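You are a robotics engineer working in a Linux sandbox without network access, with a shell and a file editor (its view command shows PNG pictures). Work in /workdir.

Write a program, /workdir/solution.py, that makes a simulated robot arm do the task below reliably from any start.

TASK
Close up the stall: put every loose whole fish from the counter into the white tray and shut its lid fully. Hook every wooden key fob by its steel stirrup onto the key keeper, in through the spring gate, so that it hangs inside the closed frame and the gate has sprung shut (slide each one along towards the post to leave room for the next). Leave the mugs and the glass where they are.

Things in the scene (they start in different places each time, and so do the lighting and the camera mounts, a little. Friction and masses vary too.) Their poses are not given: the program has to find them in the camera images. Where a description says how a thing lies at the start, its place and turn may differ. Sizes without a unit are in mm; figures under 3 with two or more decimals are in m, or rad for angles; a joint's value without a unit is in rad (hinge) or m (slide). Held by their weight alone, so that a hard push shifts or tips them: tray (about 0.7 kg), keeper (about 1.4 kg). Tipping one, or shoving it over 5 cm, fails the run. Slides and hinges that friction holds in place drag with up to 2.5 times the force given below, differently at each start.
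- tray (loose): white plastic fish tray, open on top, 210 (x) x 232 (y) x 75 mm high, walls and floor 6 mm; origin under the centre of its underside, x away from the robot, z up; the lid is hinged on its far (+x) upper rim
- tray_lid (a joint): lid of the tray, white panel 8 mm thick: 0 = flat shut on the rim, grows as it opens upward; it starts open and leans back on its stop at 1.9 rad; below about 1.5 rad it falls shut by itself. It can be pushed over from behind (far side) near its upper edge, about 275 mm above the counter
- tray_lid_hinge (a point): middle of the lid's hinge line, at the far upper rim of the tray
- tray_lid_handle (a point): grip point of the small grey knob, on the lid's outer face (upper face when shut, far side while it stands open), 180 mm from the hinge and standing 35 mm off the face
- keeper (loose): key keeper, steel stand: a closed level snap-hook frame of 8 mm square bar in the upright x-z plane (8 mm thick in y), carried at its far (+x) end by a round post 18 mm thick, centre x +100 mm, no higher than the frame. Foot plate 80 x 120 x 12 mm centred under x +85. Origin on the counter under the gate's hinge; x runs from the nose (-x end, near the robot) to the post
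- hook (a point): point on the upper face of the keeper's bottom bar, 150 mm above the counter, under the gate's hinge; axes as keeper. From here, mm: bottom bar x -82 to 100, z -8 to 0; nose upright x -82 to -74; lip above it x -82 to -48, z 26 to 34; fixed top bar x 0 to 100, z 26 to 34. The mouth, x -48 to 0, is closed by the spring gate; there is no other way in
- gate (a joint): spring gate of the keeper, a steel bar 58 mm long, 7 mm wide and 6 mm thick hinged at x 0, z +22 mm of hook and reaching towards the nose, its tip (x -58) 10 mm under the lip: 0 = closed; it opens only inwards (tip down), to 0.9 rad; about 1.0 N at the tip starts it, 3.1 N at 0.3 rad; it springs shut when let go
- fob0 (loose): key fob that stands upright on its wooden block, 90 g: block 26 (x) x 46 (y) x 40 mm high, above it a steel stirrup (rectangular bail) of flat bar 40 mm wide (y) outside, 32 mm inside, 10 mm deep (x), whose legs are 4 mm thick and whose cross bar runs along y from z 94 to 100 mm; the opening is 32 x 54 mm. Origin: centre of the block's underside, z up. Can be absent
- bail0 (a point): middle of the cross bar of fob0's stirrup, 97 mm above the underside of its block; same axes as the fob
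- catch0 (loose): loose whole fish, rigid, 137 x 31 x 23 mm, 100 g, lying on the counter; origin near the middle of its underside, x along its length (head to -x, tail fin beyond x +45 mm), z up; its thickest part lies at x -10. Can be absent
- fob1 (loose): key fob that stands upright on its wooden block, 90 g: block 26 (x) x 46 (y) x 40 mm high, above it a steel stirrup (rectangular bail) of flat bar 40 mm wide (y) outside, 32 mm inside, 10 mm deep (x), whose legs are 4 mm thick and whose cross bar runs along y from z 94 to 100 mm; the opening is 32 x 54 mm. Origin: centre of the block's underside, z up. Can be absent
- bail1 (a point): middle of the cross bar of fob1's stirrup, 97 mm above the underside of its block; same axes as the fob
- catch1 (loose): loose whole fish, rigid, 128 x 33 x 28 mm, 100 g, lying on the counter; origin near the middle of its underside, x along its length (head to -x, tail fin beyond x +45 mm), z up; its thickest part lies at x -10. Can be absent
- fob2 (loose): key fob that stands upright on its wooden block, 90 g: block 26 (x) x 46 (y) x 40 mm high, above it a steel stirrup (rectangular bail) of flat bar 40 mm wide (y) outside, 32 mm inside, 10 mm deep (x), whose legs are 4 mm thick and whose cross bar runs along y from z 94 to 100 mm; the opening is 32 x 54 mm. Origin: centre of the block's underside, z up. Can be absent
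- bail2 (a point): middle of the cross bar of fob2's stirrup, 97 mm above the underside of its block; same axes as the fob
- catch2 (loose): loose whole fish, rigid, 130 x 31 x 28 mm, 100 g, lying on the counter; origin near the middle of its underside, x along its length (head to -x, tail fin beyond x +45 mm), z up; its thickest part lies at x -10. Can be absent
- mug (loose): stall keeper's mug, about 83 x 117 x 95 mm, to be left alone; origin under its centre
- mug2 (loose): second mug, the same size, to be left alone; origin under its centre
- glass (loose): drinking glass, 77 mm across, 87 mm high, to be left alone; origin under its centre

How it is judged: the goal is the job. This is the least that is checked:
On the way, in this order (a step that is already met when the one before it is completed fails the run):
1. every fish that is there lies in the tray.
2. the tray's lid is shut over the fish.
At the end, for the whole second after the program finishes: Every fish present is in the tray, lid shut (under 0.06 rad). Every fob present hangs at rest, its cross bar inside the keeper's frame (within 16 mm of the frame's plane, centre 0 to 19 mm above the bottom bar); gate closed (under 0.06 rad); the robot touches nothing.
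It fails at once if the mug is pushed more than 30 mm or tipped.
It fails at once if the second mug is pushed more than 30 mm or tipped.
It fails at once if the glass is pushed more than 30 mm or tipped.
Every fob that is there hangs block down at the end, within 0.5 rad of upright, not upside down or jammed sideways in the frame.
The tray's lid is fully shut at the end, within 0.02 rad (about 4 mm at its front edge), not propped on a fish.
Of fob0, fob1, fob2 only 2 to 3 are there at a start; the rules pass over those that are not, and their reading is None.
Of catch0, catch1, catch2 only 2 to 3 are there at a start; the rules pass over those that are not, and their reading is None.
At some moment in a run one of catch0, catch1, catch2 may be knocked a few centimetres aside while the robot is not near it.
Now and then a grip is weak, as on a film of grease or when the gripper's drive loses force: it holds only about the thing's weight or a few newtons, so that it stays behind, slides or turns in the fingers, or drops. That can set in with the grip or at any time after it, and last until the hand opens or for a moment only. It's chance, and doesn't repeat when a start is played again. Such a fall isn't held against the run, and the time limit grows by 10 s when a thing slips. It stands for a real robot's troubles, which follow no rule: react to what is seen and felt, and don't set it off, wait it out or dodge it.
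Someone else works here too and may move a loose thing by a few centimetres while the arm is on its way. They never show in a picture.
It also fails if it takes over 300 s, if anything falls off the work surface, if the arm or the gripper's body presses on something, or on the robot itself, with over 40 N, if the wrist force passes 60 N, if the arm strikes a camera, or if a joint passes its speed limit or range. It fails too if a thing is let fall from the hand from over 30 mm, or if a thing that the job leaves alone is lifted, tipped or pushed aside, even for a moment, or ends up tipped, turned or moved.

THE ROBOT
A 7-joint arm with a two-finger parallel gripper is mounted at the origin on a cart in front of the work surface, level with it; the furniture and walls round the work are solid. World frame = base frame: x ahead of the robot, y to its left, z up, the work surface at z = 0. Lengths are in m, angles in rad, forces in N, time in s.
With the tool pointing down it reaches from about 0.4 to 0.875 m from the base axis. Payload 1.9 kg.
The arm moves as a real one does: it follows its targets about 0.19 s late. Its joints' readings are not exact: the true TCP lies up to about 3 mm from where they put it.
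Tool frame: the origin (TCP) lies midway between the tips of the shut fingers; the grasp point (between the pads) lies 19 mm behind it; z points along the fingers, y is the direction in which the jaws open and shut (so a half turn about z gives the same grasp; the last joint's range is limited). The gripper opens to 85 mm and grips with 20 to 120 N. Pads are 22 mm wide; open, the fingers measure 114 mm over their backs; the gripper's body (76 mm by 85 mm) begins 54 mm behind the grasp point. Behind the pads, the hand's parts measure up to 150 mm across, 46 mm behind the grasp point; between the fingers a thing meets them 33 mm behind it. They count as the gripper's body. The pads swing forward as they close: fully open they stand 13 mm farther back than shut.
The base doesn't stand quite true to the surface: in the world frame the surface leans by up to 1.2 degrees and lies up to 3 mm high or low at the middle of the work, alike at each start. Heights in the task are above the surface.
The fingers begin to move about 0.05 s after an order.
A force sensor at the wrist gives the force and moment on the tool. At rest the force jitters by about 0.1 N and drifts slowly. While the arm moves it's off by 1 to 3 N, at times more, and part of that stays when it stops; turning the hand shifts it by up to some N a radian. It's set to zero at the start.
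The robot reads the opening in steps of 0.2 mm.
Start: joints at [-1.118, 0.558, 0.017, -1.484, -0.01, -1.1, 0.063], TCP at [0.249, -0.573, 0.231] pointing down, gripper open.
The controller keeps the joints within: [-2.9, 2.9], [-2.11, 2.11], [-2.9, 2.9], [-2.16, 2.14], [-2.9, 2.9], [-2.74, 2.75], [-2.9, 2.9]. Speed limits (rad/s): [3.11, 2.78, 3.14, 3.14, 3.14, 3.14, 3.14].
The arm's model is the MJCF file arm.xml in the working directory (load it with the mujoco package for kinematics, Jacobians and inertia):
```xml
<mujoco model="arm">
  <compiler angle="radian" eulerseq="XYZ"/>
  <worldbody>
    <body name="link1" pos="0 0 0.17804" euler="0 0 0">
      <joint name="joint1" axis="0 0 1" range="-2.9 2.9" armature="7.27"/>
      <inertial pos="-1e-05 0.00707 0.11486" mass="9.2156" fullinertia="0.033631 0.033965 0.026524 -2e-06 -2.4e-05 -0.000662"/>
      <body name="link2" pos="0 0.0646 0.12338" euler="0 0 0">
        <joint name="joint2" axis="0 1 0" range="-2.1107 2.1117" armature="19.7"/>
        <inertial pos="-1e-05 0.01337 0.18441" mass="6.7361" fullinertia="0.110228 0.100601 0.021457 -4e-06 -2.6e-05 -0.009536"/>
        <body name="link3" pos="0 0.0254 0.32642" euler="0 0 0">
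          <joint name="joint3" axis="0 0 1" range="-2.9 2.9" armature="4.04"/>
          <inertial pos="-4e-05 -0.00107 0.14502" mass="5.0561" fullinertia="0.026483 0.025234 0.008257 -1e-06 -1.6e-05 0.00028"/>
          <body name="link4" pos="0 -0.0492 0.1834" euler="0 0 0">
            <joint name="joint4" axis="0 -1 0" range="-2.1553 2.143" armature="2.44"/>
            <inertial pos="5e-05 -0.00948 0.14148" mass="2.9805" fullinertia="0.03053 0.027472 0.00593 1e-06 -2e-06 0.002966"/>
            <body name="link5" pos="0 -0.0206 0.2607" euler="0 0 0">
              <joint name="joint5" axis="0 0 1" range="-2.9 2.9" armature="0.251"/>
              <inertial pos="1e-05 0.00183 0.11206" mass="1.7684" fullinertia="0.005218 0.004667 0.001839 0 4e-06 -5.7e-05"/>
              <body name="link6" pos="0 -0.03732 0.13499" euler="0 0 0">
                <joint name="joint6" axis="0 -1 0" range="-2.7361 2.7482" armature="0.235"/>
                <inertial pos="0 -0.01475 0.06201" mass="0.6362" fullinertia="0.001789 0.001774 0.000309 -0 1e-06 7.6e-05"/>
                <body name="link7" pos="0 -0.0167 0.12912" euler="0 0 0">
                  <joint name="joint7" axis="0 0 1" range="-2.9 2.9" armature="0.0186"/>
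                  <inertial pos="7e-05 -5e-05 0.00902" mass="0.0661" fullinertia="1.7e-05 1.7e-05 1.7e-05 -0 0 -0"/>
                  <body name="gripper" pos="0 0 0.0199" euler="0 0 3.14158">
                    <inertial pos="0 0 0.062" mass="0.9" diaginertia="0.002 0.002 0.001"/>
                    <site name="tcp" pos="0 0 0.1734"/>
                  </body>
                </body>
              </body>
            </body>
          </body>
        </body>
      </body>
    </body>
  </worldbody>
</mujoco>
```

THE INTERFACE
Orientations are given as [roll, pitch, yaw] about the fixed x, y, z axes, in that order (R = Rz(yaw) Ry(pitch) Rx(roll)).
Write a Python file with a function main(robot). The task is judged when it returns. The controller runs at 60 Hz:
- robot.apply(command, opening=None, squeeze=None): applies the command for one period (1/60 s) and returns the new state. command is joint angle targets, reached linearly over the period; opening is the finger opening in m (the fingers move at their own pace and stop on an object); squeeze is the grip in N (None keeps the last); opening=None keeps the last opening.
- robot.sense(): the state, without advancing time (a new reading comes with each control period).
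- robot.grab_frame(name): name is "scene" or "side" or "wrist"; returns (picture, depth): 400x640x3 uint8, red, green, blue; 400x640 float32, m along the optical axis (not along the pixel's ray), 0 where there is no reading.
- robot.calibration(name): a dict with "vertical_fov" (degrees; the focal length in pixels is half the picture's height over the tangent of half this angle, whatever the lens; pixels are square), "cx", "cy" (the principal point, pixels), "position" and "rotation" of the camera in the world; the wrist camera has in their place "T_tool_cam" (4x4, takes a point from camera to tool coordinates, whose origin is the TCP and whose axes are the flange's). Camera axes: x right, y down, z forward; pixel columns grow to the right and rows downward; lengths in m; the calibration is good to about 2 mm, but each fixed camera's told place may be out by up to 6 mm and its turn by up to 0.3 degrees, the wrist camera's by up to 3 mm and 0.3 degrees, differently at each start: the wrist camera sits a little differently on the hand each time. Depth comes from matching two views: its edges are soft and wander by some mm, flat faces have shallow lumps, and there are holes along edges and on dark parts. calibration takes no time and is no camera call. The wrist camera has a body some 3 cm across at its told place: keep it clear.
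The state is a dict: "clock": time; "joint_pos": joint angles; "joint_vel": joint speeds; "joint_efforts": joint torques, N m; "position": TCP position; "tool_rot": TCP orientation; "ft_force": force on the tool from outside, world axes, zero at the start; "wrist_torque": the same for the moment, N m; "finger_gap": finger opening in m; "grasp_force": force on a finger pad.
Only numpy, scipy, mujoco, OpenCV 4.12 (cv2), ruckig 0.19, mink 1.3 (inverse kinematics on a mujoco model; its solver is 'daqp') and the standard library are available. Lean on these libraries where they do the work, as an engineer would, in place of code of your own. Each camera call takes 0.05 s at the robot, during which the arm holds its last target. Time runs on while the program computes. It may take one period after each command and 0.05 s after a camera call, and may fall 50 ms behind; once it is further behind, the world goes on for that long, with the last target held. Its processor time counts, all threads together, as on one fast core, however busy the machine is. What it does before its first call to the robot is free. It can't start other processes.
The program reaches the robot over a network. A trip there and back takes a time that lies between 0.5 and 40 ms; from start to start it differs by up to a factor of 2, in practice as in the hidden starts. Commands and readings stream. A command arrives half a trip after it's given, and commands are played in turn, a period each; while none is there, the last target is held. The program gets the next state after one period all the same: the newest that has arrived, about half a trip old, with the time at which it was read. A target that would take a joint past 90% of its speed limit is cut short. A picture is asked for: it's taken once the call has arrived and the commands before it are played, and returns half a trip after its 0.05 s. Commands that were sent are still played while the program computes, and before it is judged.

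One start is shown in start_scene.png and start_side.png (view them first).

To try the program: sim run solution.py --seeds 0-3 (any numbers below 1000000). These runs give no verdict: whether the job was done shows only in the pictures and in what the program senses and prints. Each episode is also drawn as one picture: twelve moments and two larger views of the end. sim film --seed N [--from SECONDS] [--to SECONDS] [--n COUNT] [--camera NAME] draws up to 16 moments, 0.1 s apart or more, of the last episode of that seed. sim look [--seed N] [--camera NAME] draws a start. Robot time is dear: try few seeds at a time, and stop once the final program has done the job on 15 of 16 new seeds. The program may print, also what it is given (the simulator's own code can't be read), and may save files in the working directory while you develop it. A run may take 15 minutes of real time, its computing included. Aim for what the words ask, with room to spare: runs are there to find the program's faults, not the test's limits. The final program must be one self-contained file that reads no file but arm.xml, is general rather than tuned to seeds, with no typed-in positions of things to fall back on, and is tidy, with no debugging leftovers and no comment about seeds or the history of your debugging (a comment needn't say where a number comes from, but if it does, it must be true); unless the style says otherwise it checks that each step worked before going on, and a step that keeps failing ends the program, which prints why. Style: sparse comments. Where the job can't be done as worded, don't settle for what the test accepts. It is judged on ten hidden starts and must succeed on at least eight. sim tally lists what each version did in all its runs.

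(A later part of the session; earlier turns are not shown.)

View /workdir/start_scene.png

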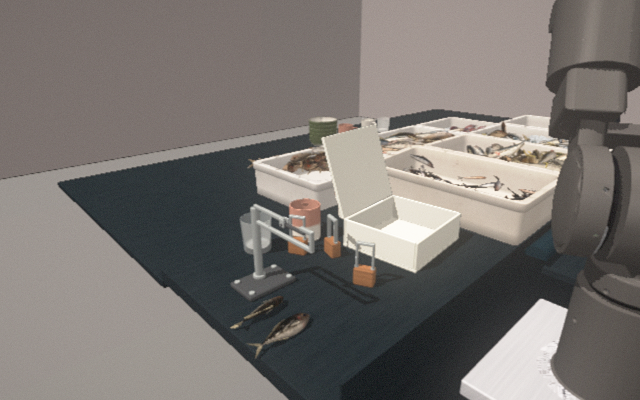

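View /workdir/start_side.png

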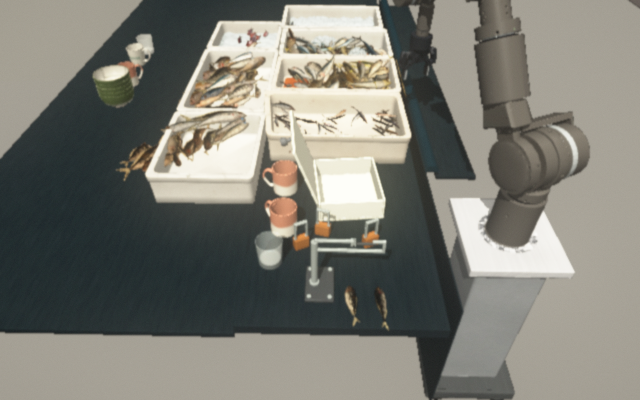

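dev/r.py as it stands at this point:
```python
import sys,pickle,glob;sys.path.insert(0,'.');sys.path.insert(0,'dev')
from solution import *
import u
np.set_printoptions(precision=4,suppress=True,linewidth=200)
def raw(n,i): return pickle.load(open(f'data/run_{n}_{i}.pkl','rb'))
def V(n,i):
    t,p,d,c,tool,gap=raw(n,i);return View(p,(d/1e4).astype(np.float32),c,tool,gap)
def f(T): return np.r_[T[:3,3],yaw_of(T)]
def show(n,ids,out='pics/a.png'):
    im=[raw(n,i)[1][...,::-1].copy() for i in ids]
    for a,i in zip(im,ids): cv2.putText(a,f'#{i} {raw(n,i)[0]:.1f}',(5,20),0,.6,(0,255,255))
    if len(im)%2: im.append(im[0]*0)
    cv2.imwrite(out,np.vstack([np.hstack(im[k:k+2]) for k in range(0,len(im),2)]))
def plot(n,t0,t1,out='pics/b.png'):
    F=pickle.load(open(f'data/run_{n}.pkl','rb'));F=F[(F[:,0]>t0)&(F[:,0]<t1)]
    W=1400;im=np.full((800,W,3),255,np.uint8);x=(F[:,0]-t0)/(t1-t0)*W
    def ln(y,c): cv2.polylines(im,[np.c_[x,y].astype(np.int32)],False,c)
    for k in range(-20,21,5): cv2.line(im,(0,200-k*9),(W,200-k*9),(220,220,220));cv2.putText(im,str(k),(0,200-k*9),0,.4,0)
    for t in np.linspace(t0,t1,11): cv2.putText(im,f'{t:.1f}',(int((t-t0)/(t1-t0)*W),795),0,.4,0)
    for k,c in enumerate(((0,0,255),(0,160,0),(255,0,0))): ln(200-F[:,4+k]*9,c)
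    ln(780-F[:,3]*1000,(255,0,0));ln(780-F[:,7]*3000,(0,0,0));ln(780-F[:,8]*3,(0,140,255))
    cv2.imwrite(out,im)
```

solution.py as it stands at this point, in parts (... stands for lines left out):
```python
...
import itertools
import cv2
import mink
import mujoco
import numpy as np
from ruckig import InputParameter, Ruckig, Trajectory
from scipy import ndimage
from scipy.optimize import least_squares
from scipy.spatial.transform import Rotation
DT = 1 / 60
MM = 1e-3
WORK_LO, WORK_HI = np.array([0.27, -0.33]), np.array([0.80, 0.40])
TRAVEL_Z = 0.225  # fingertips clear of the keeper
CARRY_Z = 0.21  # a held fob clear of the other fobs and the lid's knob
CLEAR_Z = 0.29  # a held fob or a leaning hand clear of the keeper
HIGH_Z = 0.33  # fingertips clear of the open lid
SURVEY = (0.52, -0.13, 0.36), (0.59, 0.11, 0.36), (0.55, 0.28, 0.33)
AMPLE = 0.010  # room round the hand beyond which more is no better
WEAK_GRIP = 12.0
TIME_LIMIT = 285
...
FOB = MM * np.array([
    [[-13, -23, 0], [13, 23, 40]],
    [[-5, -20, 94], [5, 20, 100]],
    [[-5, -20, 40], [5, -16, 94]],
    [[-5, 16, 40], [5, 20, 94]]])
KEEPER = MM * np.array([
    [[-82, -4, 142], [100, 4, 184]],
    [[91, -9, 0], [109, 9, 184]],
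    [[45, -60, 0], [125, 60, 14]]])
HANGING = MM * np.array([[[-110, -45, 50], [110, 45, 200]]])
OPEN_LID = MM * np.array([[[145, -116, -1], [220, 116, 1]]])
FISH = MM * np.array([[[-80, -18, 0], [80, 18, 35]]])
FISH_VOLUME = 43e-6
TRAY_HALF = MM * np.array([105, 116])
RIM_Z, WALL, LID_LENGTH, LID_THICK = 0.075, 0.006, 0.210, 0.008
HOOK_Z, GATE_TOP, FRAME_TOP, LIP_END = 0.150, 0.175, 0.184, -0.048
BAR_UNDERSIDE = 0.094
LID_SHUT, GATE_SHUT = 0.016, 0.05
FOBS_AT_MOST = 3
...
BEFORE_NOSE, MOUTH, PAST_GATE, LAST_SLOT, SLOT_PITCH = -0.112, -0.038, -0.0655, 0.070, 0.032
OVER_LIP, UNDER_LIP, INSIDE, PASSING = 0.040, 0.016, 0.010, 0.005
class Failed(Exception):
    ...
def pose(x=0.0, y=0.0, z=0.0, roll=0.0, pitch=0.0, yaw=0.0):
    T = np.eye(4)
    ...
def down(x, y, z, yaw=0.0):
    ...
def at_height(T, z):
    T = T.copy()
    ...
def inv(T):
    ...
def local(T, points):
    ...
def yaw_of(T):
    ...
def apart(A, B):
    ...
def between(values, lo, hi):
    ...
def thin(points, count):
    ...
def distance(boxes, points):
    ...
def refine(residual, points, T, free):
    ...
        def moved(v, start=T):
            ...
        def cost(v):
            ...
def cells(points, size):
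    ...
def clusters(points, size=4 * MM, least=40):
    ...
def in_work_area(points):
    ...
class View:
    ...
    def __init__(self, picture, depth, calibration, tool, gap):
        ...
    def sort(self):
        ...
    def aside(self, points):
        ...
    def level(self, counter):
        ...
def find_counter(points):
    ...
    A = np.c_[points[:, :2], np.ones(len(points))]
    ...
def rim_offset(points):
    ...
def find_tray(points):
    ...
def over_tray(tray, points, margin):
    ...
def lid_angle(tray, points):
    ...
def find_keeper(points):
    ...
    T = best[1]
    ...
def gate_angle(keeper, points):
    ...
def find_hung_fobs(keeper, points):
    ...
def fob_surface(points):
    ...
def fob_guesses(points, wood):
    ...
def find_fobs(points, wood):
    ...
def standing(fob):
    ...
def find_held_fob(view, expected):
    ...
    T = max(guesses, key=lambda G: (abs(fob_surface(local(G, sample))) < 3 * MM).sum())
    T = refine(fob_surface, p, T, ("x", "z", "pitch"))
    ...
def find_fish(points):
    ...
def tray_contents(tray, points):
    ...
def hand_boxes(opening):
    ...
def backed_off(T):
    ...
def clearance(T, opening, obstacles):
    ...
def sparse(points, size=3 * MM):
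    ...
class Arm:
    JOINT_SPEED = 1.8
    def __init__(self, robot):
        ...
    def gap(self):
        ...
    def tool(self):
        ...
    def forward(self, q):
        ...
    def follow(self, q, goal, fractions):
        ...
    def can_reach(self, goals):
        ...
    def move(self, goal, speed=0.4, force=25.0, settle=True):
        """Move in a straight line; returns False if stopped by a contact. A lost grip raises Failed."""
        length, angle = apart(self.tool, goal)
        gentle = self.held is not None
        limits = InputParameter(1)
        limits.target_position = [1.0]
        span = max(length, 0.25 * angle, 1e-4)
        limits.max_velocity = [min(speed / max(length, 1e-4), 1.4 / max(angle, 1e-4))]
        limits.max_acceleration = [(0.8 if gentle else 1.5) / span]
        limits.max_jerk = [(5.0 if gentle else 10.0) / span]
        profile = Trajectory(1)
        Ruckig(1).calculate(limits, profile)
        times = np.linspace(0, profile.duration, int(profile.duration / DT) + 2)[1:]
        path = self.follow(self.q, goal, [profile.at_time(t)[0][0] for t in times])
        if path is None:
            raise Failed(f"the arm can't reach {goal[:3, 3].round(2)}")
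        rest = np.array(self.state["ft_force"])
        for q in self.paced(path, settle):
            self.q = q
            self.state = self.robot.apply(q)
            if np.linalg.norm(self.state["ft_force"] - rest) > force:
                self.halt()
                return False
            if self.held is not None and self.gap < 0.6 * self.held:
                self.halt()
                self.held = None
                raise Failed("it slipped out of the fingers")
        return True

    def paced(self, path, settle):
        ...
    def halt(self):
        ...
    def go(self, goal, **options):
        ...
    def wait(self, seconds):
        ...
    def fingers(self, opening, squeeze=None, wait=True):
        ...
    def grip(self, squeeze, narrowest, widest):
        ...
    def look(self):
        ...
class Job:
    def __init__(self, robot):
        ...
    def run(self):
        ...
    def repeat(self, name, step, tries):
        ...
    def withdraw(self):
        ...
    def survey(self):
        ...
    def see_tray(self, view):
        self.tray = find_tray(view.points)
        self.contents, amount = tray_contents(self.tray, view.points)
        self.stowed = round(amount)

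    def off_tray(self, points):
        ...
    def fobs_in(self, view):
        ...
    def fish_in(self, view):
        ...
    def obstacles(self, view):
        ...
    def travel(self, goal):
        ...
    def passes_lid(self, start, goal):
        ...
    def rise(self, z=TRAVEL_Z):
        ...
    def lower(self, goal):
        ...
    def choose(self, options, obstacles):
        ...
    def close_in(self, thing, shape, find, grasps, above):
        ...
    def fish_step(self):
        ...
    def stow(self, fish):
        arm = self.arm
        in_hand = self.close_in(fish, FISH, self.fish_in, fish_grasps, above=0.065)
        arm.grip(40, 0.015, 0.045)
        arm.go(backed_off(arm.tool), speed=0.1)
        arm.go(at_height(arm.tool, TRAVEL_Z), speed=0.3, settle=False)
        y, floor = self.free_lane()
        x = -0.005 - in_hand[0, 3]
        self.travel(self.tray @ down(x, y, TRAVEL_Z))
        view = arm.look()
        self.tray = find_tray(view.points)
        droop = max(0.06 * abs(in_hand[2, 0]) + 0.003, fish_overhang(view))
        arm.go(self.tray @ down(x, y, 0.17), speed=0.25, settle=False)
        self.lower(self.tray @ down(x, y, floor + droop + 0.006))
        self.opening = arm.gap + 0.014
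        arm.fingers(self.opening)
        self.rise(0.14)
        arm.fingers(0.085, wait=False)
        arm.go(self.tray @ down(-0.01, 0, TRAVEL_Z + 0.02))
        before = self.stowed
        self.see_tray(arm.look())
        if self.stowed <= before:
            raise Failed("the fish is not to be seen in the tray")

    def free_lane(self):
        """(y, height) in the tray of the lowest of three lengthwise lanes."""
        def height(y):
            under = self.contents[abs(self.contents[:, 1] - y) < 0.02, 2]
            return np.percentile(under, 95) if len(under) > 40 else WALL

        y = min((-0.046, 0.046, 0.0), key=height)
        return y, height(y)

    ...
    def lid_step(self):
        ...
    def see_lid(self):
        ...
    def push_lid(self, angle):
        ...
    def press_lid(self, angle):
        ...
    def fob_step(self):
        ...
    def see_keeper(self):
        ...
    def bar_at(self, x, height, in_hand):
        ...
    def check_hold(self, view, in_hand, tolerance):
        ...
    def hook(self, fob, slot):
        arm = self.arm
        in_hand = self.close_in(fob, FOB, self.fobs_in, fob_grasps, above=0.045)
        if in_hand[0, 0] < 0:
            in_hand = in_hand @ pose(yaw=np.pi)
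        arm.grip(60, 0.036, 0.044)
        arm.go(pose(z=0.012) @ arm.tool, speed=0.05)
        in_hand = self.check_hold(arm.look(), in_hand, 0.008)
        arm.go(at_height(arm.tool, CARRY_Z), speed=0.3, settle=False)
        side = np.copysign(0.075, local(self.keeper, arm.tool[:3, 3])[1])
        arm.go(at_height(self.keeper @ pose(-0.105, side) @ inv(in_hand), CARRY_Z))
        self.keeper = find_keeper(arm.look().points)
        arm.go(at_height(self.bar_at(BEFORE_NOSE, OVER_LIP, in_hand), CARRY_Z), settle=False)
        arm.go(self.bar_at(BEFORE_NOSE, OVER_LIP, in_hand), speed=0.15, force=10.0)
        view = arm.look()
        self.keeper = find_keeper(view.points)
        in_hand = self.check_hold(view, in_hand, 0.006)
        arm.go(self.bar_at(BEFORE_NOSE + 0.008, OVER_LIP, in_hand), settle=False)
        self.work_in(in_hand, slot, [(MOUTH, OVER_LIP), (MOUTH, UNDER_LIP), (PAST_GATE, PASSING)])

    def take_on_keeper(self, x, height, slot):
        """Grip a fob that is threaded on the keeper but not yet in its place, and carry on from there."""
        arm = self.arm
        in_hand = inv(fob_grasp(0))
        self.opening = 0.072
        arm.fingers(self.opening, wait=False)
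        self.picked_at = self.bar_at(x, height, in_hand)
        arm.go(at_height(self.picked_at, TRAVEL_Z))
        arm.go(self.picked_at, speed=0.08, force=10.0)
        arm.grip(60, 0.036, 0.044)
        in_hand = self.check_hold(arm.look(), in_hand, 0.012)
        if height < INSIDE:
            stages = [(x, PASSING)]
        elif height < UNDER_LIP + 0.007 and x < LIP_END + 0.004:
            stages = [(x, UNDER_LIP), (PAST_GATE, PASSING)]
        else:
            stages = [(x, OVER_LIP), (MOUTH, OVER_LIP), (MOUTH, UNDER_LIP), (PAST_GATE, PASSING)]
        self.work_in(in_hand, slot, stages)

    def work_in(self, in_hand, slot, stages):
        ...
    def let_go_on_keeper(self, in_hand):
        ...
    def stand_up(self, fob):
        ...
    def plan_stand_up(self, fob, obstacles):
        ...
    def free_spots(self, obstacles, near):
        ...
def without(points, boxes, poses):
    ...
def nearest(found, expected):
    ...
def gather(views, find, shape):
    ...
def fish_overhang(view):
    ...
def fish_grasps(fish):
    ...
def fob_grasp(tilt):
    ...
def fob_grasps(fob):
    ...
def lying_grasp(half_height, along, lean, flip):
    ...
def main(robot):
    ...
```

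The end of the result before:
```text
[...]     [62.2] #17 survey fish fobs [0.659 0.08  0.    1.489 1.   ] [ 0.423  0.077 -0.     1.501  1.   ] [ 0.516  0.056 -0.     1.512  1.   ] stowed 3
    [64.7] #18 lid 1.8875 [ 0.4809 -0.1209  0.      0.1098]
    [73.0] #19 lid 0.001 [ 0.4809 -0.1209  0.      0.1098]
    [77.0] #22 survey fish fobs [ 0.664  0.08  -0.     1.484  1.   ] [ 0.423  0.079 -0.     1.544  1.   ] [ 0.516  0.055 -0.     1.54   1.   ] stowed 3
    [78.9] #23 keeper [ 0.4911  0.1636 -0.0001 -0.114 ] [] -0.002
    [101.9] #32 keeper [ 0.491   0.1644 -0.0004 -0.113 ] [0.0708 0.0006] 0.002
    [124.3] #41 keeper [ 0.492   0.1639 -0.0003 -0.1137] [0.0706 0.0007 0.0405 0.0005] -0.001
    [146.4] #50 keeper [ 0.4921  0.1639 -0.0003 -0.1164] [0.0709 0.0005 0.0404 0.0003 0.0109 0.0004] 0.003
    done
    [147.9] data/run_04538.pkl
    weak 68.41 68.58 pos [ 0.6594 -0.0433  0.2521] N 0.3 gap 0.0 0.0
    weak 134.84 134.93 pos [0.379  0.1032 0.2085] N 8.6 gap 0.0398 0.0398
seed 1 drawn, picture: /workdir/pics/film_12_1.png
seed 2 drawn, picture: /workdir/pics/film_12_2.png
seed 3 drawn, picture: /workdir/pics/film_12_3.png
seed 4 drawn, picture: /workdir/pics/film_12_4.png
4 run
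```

```bash
cd /workdir; python -c "
import sys;sys.path.insert(0,'dev')
from r import *
show('06121',[6,10,17,18]);plot('05171',66,90)
for n,ids in (('06121',(6,10,11,17,18,23,24)),('04538',(6,10,14,17)),('04029',(6,10,13)),('05171',(6,10,13))):
 for i in ids:
  v=V(n,i);T=find_tray(v.points);print(n,i,f(T),tray_contents(T,v.points)[1])
"
```

View /workdir/pics/a.png

View /workdir/pics/b.png

```text
06121 6 [ 0.4364 -0.1885  0.     -0.0969] 0.9509138
06121 10 [ 0.4365 -0.1891  0.     -0.0986] 1.5833259
06121 11 [ 0.4392 -0.1887  0.     -0.1   ] 1.7556031
06121 17 [ 0.4357 -0.1889  0.     -0.0983] 1.326547
06121 18 [ 0.439  -0.1894  0.     -0.1014] 2.2454963
06121 23 [ 0.439  -0.1893  0.     -0.096 ] 2.0836658
06121 24 [ 0.4388 -0.1892  0.     -0.0959] 2.3808117
04538 6 [ 0.4796 -0.1213  0.      0.1175] 1.0305954
04538 10 [ 0.4797 -0.1212  0.      0.1149] 2.0649765
04538 14 [ 0.4797 -0.1213  0.      0.1155] 2.9858243
04538 17 [ 0.4838 -0.1188  0.      0.1134] 2.029856
04029 6 [ 0.4884 -0.1012  0.      0.1132] 1.0428839
04029 10 [ 0.4884 -0.1011  0.      0.11  ] 1.956793
04029 13 [ 0.4919 -0.0974  0.      0.1078] 1.003613
05171 6 [ 0.4989 -0.1301  0.      0.0241] 1.0117418
05171 10 [ 0.4987 -0.1293  0.      0.0232] 2.0168967
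05171 13 [ 0.5027 -0.1262  0.      0.0205] 0.8145343
```

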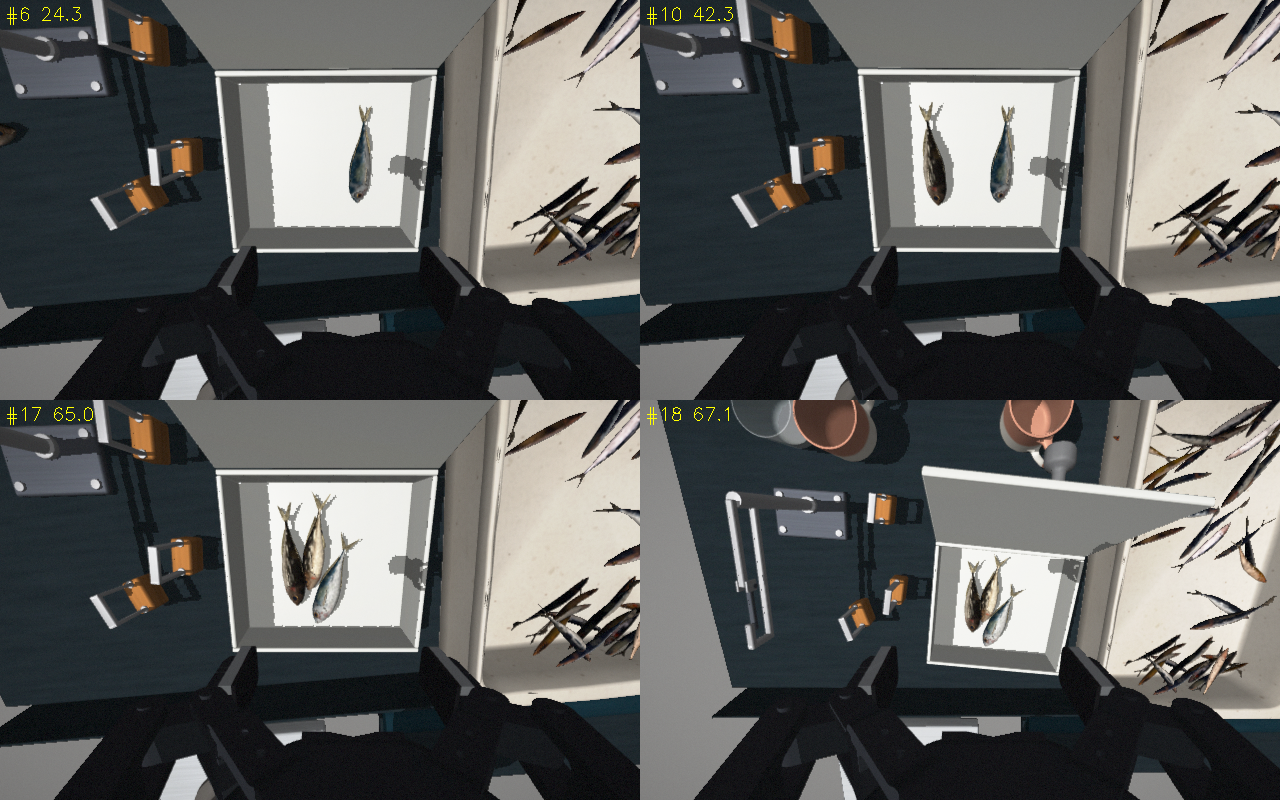

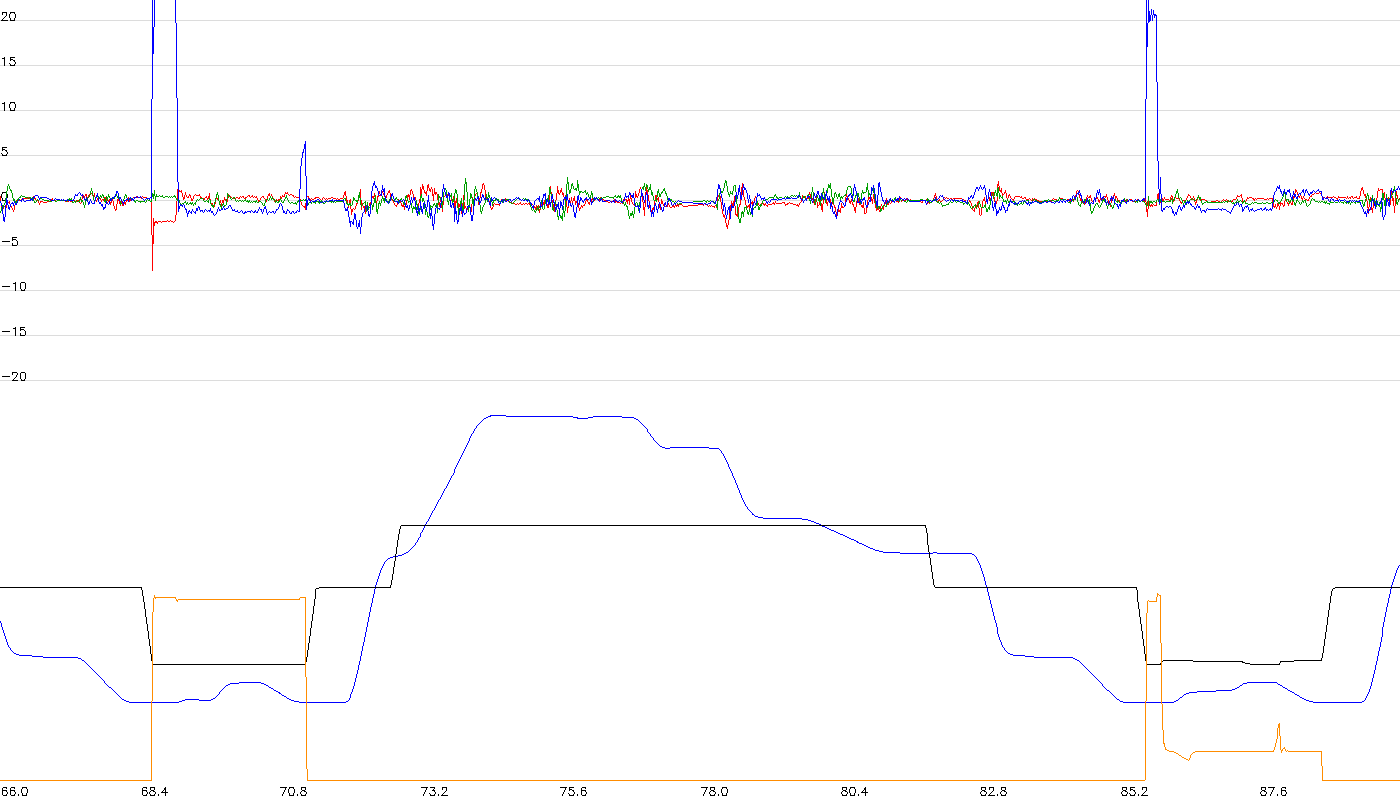

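```bash
cd /workdir; python -c "
import sys;sys.path.insert(0,'dev')
from r import *
rows=[]
for n,i in (('06121',10),('06121',17),('06121',18),('04538',14)):
  t,p,d,c,tool,gap=raw(n,i);d=d/1e4
  P=local(inv(tool),u.cloud(d,c,dict(tool_rot=[0,0,0],position=[0,0,0])).reshape(-1,3)).reshape(400,640,3);h=P[...,2].copy();h[d==0]=0
  rows.append(cv2.resize(u.dimg(h,-.005,.05)[60:280,200:460],None,fx=2.4,fy=2.4,interpolation=0))
cv2.imwrite('pics/a.png',np.vstack([np.hstack(rows[:2]),np.hstack(rows[2:])]))
"
```

View /workdir/pics/a.png

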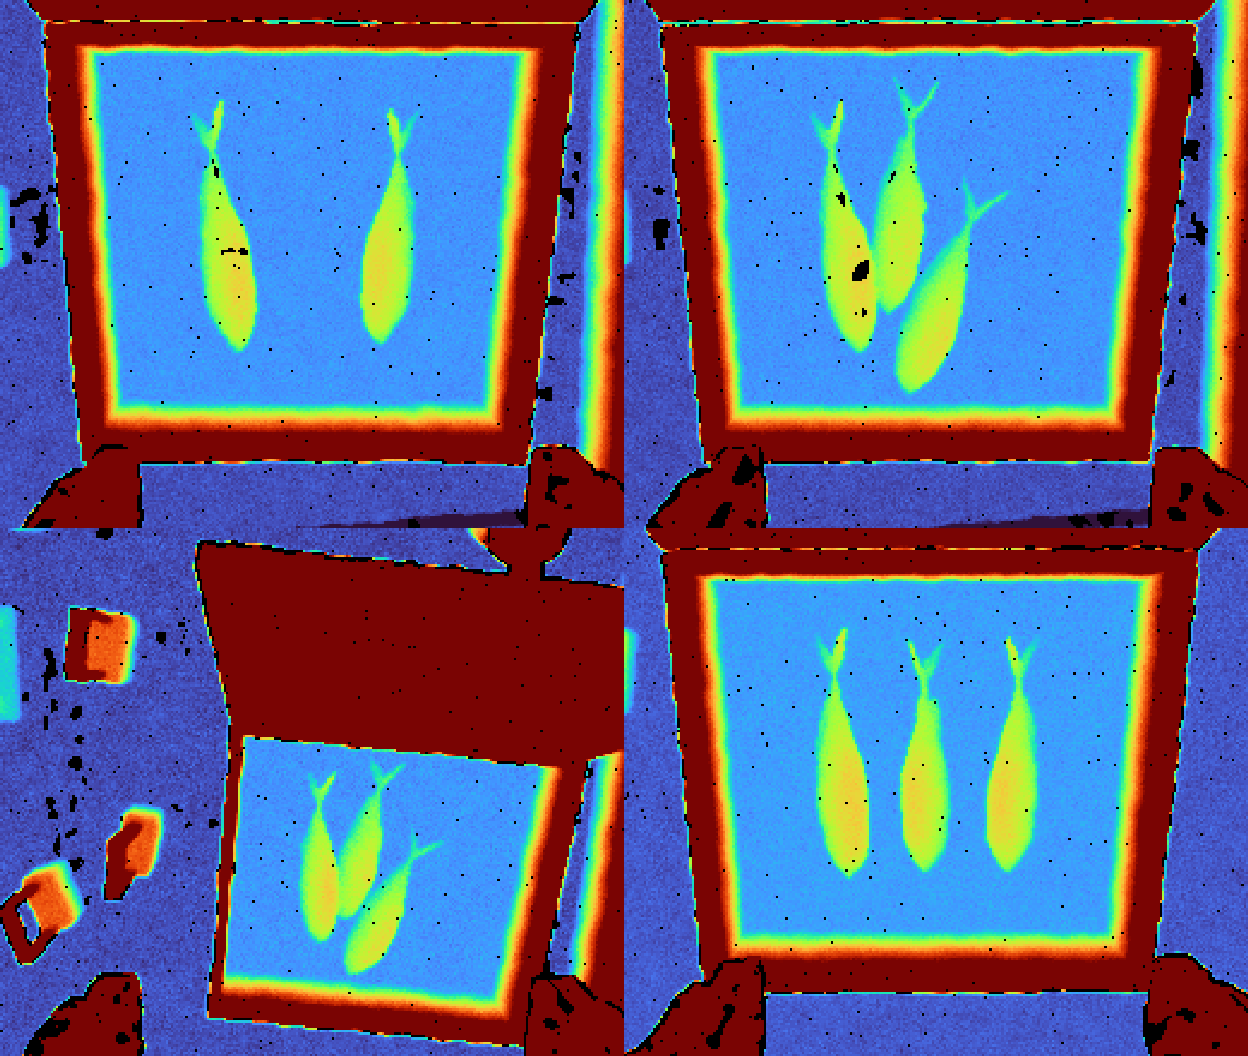

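```bash
cd /workdir; python - <<'E'
s=open('solution.py').read()
def rep(a,b):
    global s
    assert s.count(a)==1,(s.count(a),a);s=s.replace(a,b)
rep("tray_contents(self.tray, view.points)","tray_contents(self.tray, view.all)")
rep('''            if np.linalg.norm(self.state["ft_force"] - rest) > force:''','''            felt = self.state["ft_force"]
            if min(np.linalg.norm(felt - rest), np.linalg.norm(felt)) > force:''')
s=s.replace("arm.grip(60,","arm.grip(45,")
rep('''        y, floor = self.free_lane()
''','''        self.travel(self.tray @ down(-0.01, 0.14, TRAVEL_Z))
        self.see_tray(arm.look())
        before = self.stowed
        y, floor = self.free_lane()
''')
rep('''        before = self.stowed
        self.see_tray(arm.look())
        if''','''        self.see_tray(arm.look())
        if''')
rep('''        """(y, height) in the tray of the lowest of three lengthwise lanes."""
        def height(y):
            under = self.contents[abs(self.contents[:, 1] - y) < 0.02, 2]
            return np.percentile(under, 95) if len(under) > 40 else WALL

        y = min((-0.046, 0.046, 0.0), key=height)
        return y, height(y)
''','''        """(y, height) in the tray of the emptiest lengthwise lane, the outer ones first."""
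        def within(y, reach):
            return self.contents[(abs(self.contents[:, 1] - y) < reach) & (abs(self.contents[:, 0]) < 0.07), 2]

        y = min((-0.046, 0.046, 0.0, -0.03, 0.03, -0.015, 0.015),
                key=lambda y: len(within(y, 0.018)) // 20 + len(within(y, 0.032)) // 100)
        under = within(y, 0.02)
        return y, np.percentile(under, 95) if len(under) > 40 else WALL
''')
open('solution.py','w').write(s)
E
python -c "
import sys;sys.path.insert(0,'dev')
from r import *
for n,ids in (('06121',(6,10,11,17,18,23,24)),('04538',(6,10,14,15)),('04029',(6,10,11)),('05171',(6,10,11)),('05643',(0,6,10,14,15))):
 o=[]
 for i in ids:
  v=V(n,i);T=find_tray(v.points);o.append(round(float(tray_contents(T,v.all)[1]),2))
 print(n,o)
"; rm data/run_0{6121,4538,4029,5171}*; cat solution.py dev/log.py > dev/run.py; sim run dev/run.py --seeds 5-8
```

```text
06121 [1.13, 2.27, 2.07, 3.03, 2.94, 2.99, 2.99]
04538 [1.12, 2.25, 3.24, 3.21]
04029 [1.13, 2.13, 2.11]
05171 [1.1, 2.18, 2.12]
05643 [0.0, 0.96, 2.11, 3.15, 3.1]
seed 5: ran (114.1 s, 3.96 s of it while the program computed)
  peaks (forces smoothed over 0.04 s; joint_speed as a share of its limit): {'wrist_N': 9.65, 'joint_speed': 0.44}; upsets: ['catch2 knocked at 61.9 s']
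  printed:
    [6.0] #2 survey fish [0.609 0.283 0.    1.545] [0.547 0.246 0.    1.725] fobs [ 0.549  0.093 -0.     1.892  1.   ] [ 0.42   0.091 -0.     1.726  1.   ] stowed 0
    found 2 fish and 2 fobs
    [8.7] choose [0.5462 0.2491 0.003  1.717 ] tilt 0.0 0.046 room 0.0119
    [48.4] #15 survey fish fobs [ 0.548  0.098 -0.     1.815  1.   ] [ 0.42   0.09  -0.001  1.694  1.   ] stowed 2
    [50.6] #16 lid 1.8833 [ 0.4864 -0.1005  0.     -0.0575]
    [58.8] #17 lid 0.0007 [ 0.4864 -0.1005  0.     -0.0575]
    [62.8] #20 survey fish fobs [ 0.548  0.098 -0.     1.8    1.   ] [ 0.42   0.087 -0.001  1.659  1.   ] stowed 2
    [64.4] #21 keeper [ 0.5655  0.1384 -0.001  -0.1369] [] 0.004
    66 s, hooking the fobs: there is no room for the hand
    [72.0] #25 survey fish fobs [ 0.548  0.098 -0.     1.893  1.   ] [ 0.42   0.086 -0.     1.716  1.   ] stowed 2
    [74.2] #26 keeper [ 0.5662  0.1382 -0.0012 -0.1373] [] -0.003
    74 s, hooking the fobs: there is no room for the hand
    [79.2] #29 survey fish fobs [ 0.549  0.093 -0.     1.836  1.   ] [ 0.42   0.087 -0.     1.708  1.   ] stowed 2
    [81.3] #30 keeper [ 0.5669  0.1382 -0.0012 -0.1365] [] -0.007
    83 s, hooking the fobs: there is no room for the hand
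    [89.3] #34 survey fish fobs [ 0.548  0.097 -0.     1.874  1.   ] [ 0.419  0.091 -0.     1.741  1.   ] stowed 2
    [91.0] #35 keeper [ 0.5662  0.1379 -0.001  -0.1371] [] 0.001
    91 s, hooking the fobs: there is no room for the hand
    [96.0] #38 survey fish fobs [ 0.549  0.094 -0.     1.859  1.   ] [ 0.419  0.088 -0.     1.641  1.   ] stowed 2
    [98.1] #39 keeper [ 0.5666  0.138  -0.001  -0.1361] [] -0.002
    98 s, hooking the fobs: there is no room for the hand
    [103.1] #42 survey fish fobs [ 0.548  0.098 -0.     1.85   1.   ] [ 0.42   0.091 -0.     1.726  1.   ] stowed 2
    [105.2] #43 keeper [ 0.5663  0.1381 -0.0012 -0.1365] [] -0.007
    105 s, hooking the fobs: there is no room for the hand
    [110.2] #46 survey fish fobs [ 0.548  0.098 -0.     1.871  1.   ] [ 0.42   0.09  -0.     1.779  1.   ] stowed 2
    [112.3] #47 keeper [ 0.5663  0.1381 -0.0012 -0.1368] [] -0.01
    112 s, hooking the fobs: there is no room for the hand
    stopped: hooking the fobs failed 7 times, last because there is no room for the hand
    [112.8] data/run_04954.pkl
    weak 54.31 54.61 pos [ 0.6735 -0.0549  0.2555] N 0.4 gap 0.0 0.0
seed 6: ran (90.25 s, 4.88 s of it while the program computed)
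  peaks (forces smoothed over 0.04 s; joint_speed as a share of its limit): {'wrist_N': 11.95, 'joint_speed': 0.45}; upsets: ['catch0 knocked at 21.8 s']
  printed:
    [6.0] #2 survey fish [0.5   0.282 0.    1.683] [0.413 0.284 0.    1.62 ] [0.612 0.29  0.    1.791] fobs [0.457 0.048 0.    1.148 1.   ] [0.527 0.011 0.    1.351 1.   ] stowed 0
    found 3 fish and 2 fobs
    47 s, stowing the fish: it is no longer where it was seen
    [52.6] #16 survey fish fobs [0.457 0.048 0.    1.19  1.   ] [0.527 0.011 0.    1.318 1.   ] stowed 2
    [56.2] #19 survey fish fobs [0.456 0.048 0.    1.156 1.   ] [ 0.527  0.011 -0.     1.311  1.   ] stowed 2
    56 s, stowing the fish: only 2 of 3 fish are in the tray, and no other is in sight
    [60.4] #22 survey fish fobs [ 0.457  0.048 -0.     1.192  1.   ] [0.527 0.011 0.    1.309 1.   ] stowed 2
    [64.1] #25 survey fish fobs [ 0.457  0.048 -0.     1.186  1.   ] [ 0.527  0.011 -0.     1.315  1.   ] stowed 2
    64 s, stowing the fish: only 2 of 3 fish are in the tray, and no other is in sight
    [68.2] #28 survey fish fobs [0.457 0.048 0.    1.202 1.   ] [0.527 0.01  0.    1.308 1.   ] stowed 2
    [72.0] #31 survey fish fobs [ 0.457  0.048 -0.     1.195  1.   ] [ 0.527  0.011 -0.     1.299  1.   ] stowed 2
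    72 s, stowing the fish: only 2 of 3 fish are in the tray, and no other is in sight
    [76.2] #34 survey fish fobs [0.457 0.048 0.    1.194 1.   ] [0.527 0.011 0.    1.337 1.   ] stowed 2
    [79.9] #37 survey fish [0.731 0.149 0.    2.028] fobs [0.457 0.048 0.    1.188 1.   ] [ 0.527  0.011 -0.     1.302  1.   ] stowed 2
    80 s, stowing the fish: there is no room for the hand
    [84.3] #40 survey fish fobs [0.457 0.048 0.    1.169 1.   ] [0.527 0.011 0.    1.301 1.   ] stowed 2
    [88.1] #43 survey fish fobs [ 0.457  0.048 -0.     1.153  1.   ] [ 0.528  0.011 -0.     1.294  1.   ] stowed 2
    88 s, stowing the fish: only 2 of 3 fish are in the tray, and no other is in sight
    stopped: stowing the fish failed 6 times, last because only 2 of 3 fish are in the tray, and no other is in sight
    [88.9] data/run_03904.pkl
seed 7: ran (137.0 s, 2.27 s of it while the program computed)
  peaks (forces smoothed over 0.04 s; joint_speed as a share of its limit): {'wrist_N': 22.55, 'joint_speed': 0.4}; upsets: ['catch1 knocked at 33.3 s']
  printed:
    [6.0] #2 survey fish [0.593 0.279 0.    1.502] [0.518 0.284 0.    1.829] [0.396 0.286 0.    1.61 ] fobs [ 0.532  0.023 -0.     1.407  1.   ] [ 0.445 -0.014 -0.     1.348  1.   ] stowed 0
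    found 3 fish and 2 fobs
    [67.9] #20 survey fish fobs [ 0.532  0.024 -0.     1.412  1.   ] [ 0.443 -0.013 -0.001  1.339  1.   ] stowed 3
    [70.5] #21 lid 1.8808 [ 0.446  -0.1899  0.     -0.0644]
    [78.7] #22 lid 0.0 [ 0.446  -0.1899  0.     -0.0644]
    [82.6] #25 survey fish fobs [ 0.532  0.024 -0.     1.41   1.   ] [ 0.443 -0.013 -0.     1.299  1.   ] stowed 3
    [84.2] #26 keeper [ 0.5568  0.1602 -0.0009  0.093 ] [] -0.0
    [107.5] #35 keeper [ 0.5568  0.1606 -0.0009  0.0949] [0.0704 0.0005] 0.004
    [129.8] #44 keeper [ 0.5579  0.1605 -0.0009  0.0943] [0.0695 0.0005 0.0383 0.0006] 0.002
    [134.2] #47 survey fish fobs stowed 3
    done
    [135.7] data/run_07032.pkl
    weak 74.12 74.38 pos [ 0.6371 -0.1448  0.2564] N 0.4 gap 0.0 0.0
seed 8: ran (86.71 s, 6.34 s of it while the program computed)
  peaks (forces smoothed over 0.04 s; joint_speed as a share of its limit): {'wrist_N': 10.35, 'joint_speed': 0.42}; upsets: ['catch0 was moved 16 mm at 10.1 s', 'catch2 knocked at 24.8 s']
  printed:
    [6.0] #2 survey fish [0.6   0.281 0.    1.489] [0.509 0.283 0.    1.584] [0.715 0.13  0.    2.162] fobs [ 0.46   0.017 -0.     1.428  1.   ] [ 0.545 -0.01  -0.     1.164  1.   ] [ 0.638 -0.018 -0.001  1.698  1.   ] stowed 0
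    found 3 fish and 3 fobs
    45 s, stowing the fish: there is no room for the hand
    [49.9] #15 survey fish fobs [0.46  0.017 0.    1.439 1.   ] [ 0.638 -0.018 -0.001  1.663  1.   ] [ 0.546 -0.01  -0.     1.204  1.   ] stowed 2
    [53.6] #18 survey fish [0.712 0.129 0.    2.044] fobs [ 0.46   0.017 -0.     1.435  1.   ] [ 0.638 -0.018 -0.001  1.677  1.   ] [ 0.545 -0.009 -0.001  1.168  1.   ] stowed 2
    54 s, stowing the fish: there is no room for the hand
    [58.5] #21 survey fish fobs [ 0.46   0.017 -0.     1.445  1.   ] [ 0.638 -0.018 -0.001  1.677  1.   ] [ 0.546 -0.01  -0.     1.164  1.   ] stowed 2
    [62.2] #24 survey fish fobs [ 0.46   0.018 -0.     1.429  1.   ] [ 0.638 -0.018 -0.001  1.68   1.   ] [ 0.546 -0.01  -0.001  1.171  1.   ] stowed 2
    62 s, stowing the fish: only 2 of 3 fish are in the tray, and no other is in sight
    [66.8] #27 survey fish fobs [ 0.46   0.017 -0.     1.454  1.   ] [ 0.638 -0.018 -0.001  1.669  1.   ] [ 0.545 -0.01  -0.     1.184  1.   ] stowed 2
    [70.7] #30 survey fish [0.712 0.132 0.    1.937] fobs [ 0.46   0.017 -0.     1.435  1.   ] [ 0.638 -0.018 -0.001  1.652  1.   ] [ 0.545 -0.01  -0.001  1.153  1.   ] stowed 2
    71 s, stowing the fish: there is no room for the hand
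    [75.6] #33 survey fish fobs [ 0.46   0.017 -0.     1.45   1.   ] [ 0.637 -0.018 -0.001  1.657  1.   ] [ 0.546 -0.01  -0.     1.141  1.   ] stowed 2
    [79.4] #36 survey fish fobs [ 0.46   0.017 -0.     1.431  1.   ] [ 0.637 -0.018 -0.001  1.676  1.   ] [ 0.545 -0.01  -0.001  1.173  1.   ] stowed 2
    79 s, stowing the fish: only 2 of 3 fish are in the tray, and no other is in sight
    [84.0] #39 survey fish [0.712 0.129 0.    2.103] fobs [ 0.461  0.018 -0.     1.453  1.   ] [ 0.637 -0.018 -0.001  1.65   1.   ] [ 0.546 -0.01  -0.     1.153  1.   ] stowed 2
    84 s, stowing the fish: there is no room for the hand
    stopped: stowing the fish failed 6 times, last because there is no room for the hand
    [85.3] data/run_07157.pkl
seed 5 drawn, picture: /workdir/pics/film_16_5.png
seed 6 drawn, picture: /workdir/pics/film_16_6.png
seed 7 drawn, picture: /workdir/pics/film_16_7.png
seed 8 drawn, picture: /workdir/pics/film_16_8.png
4 run
```

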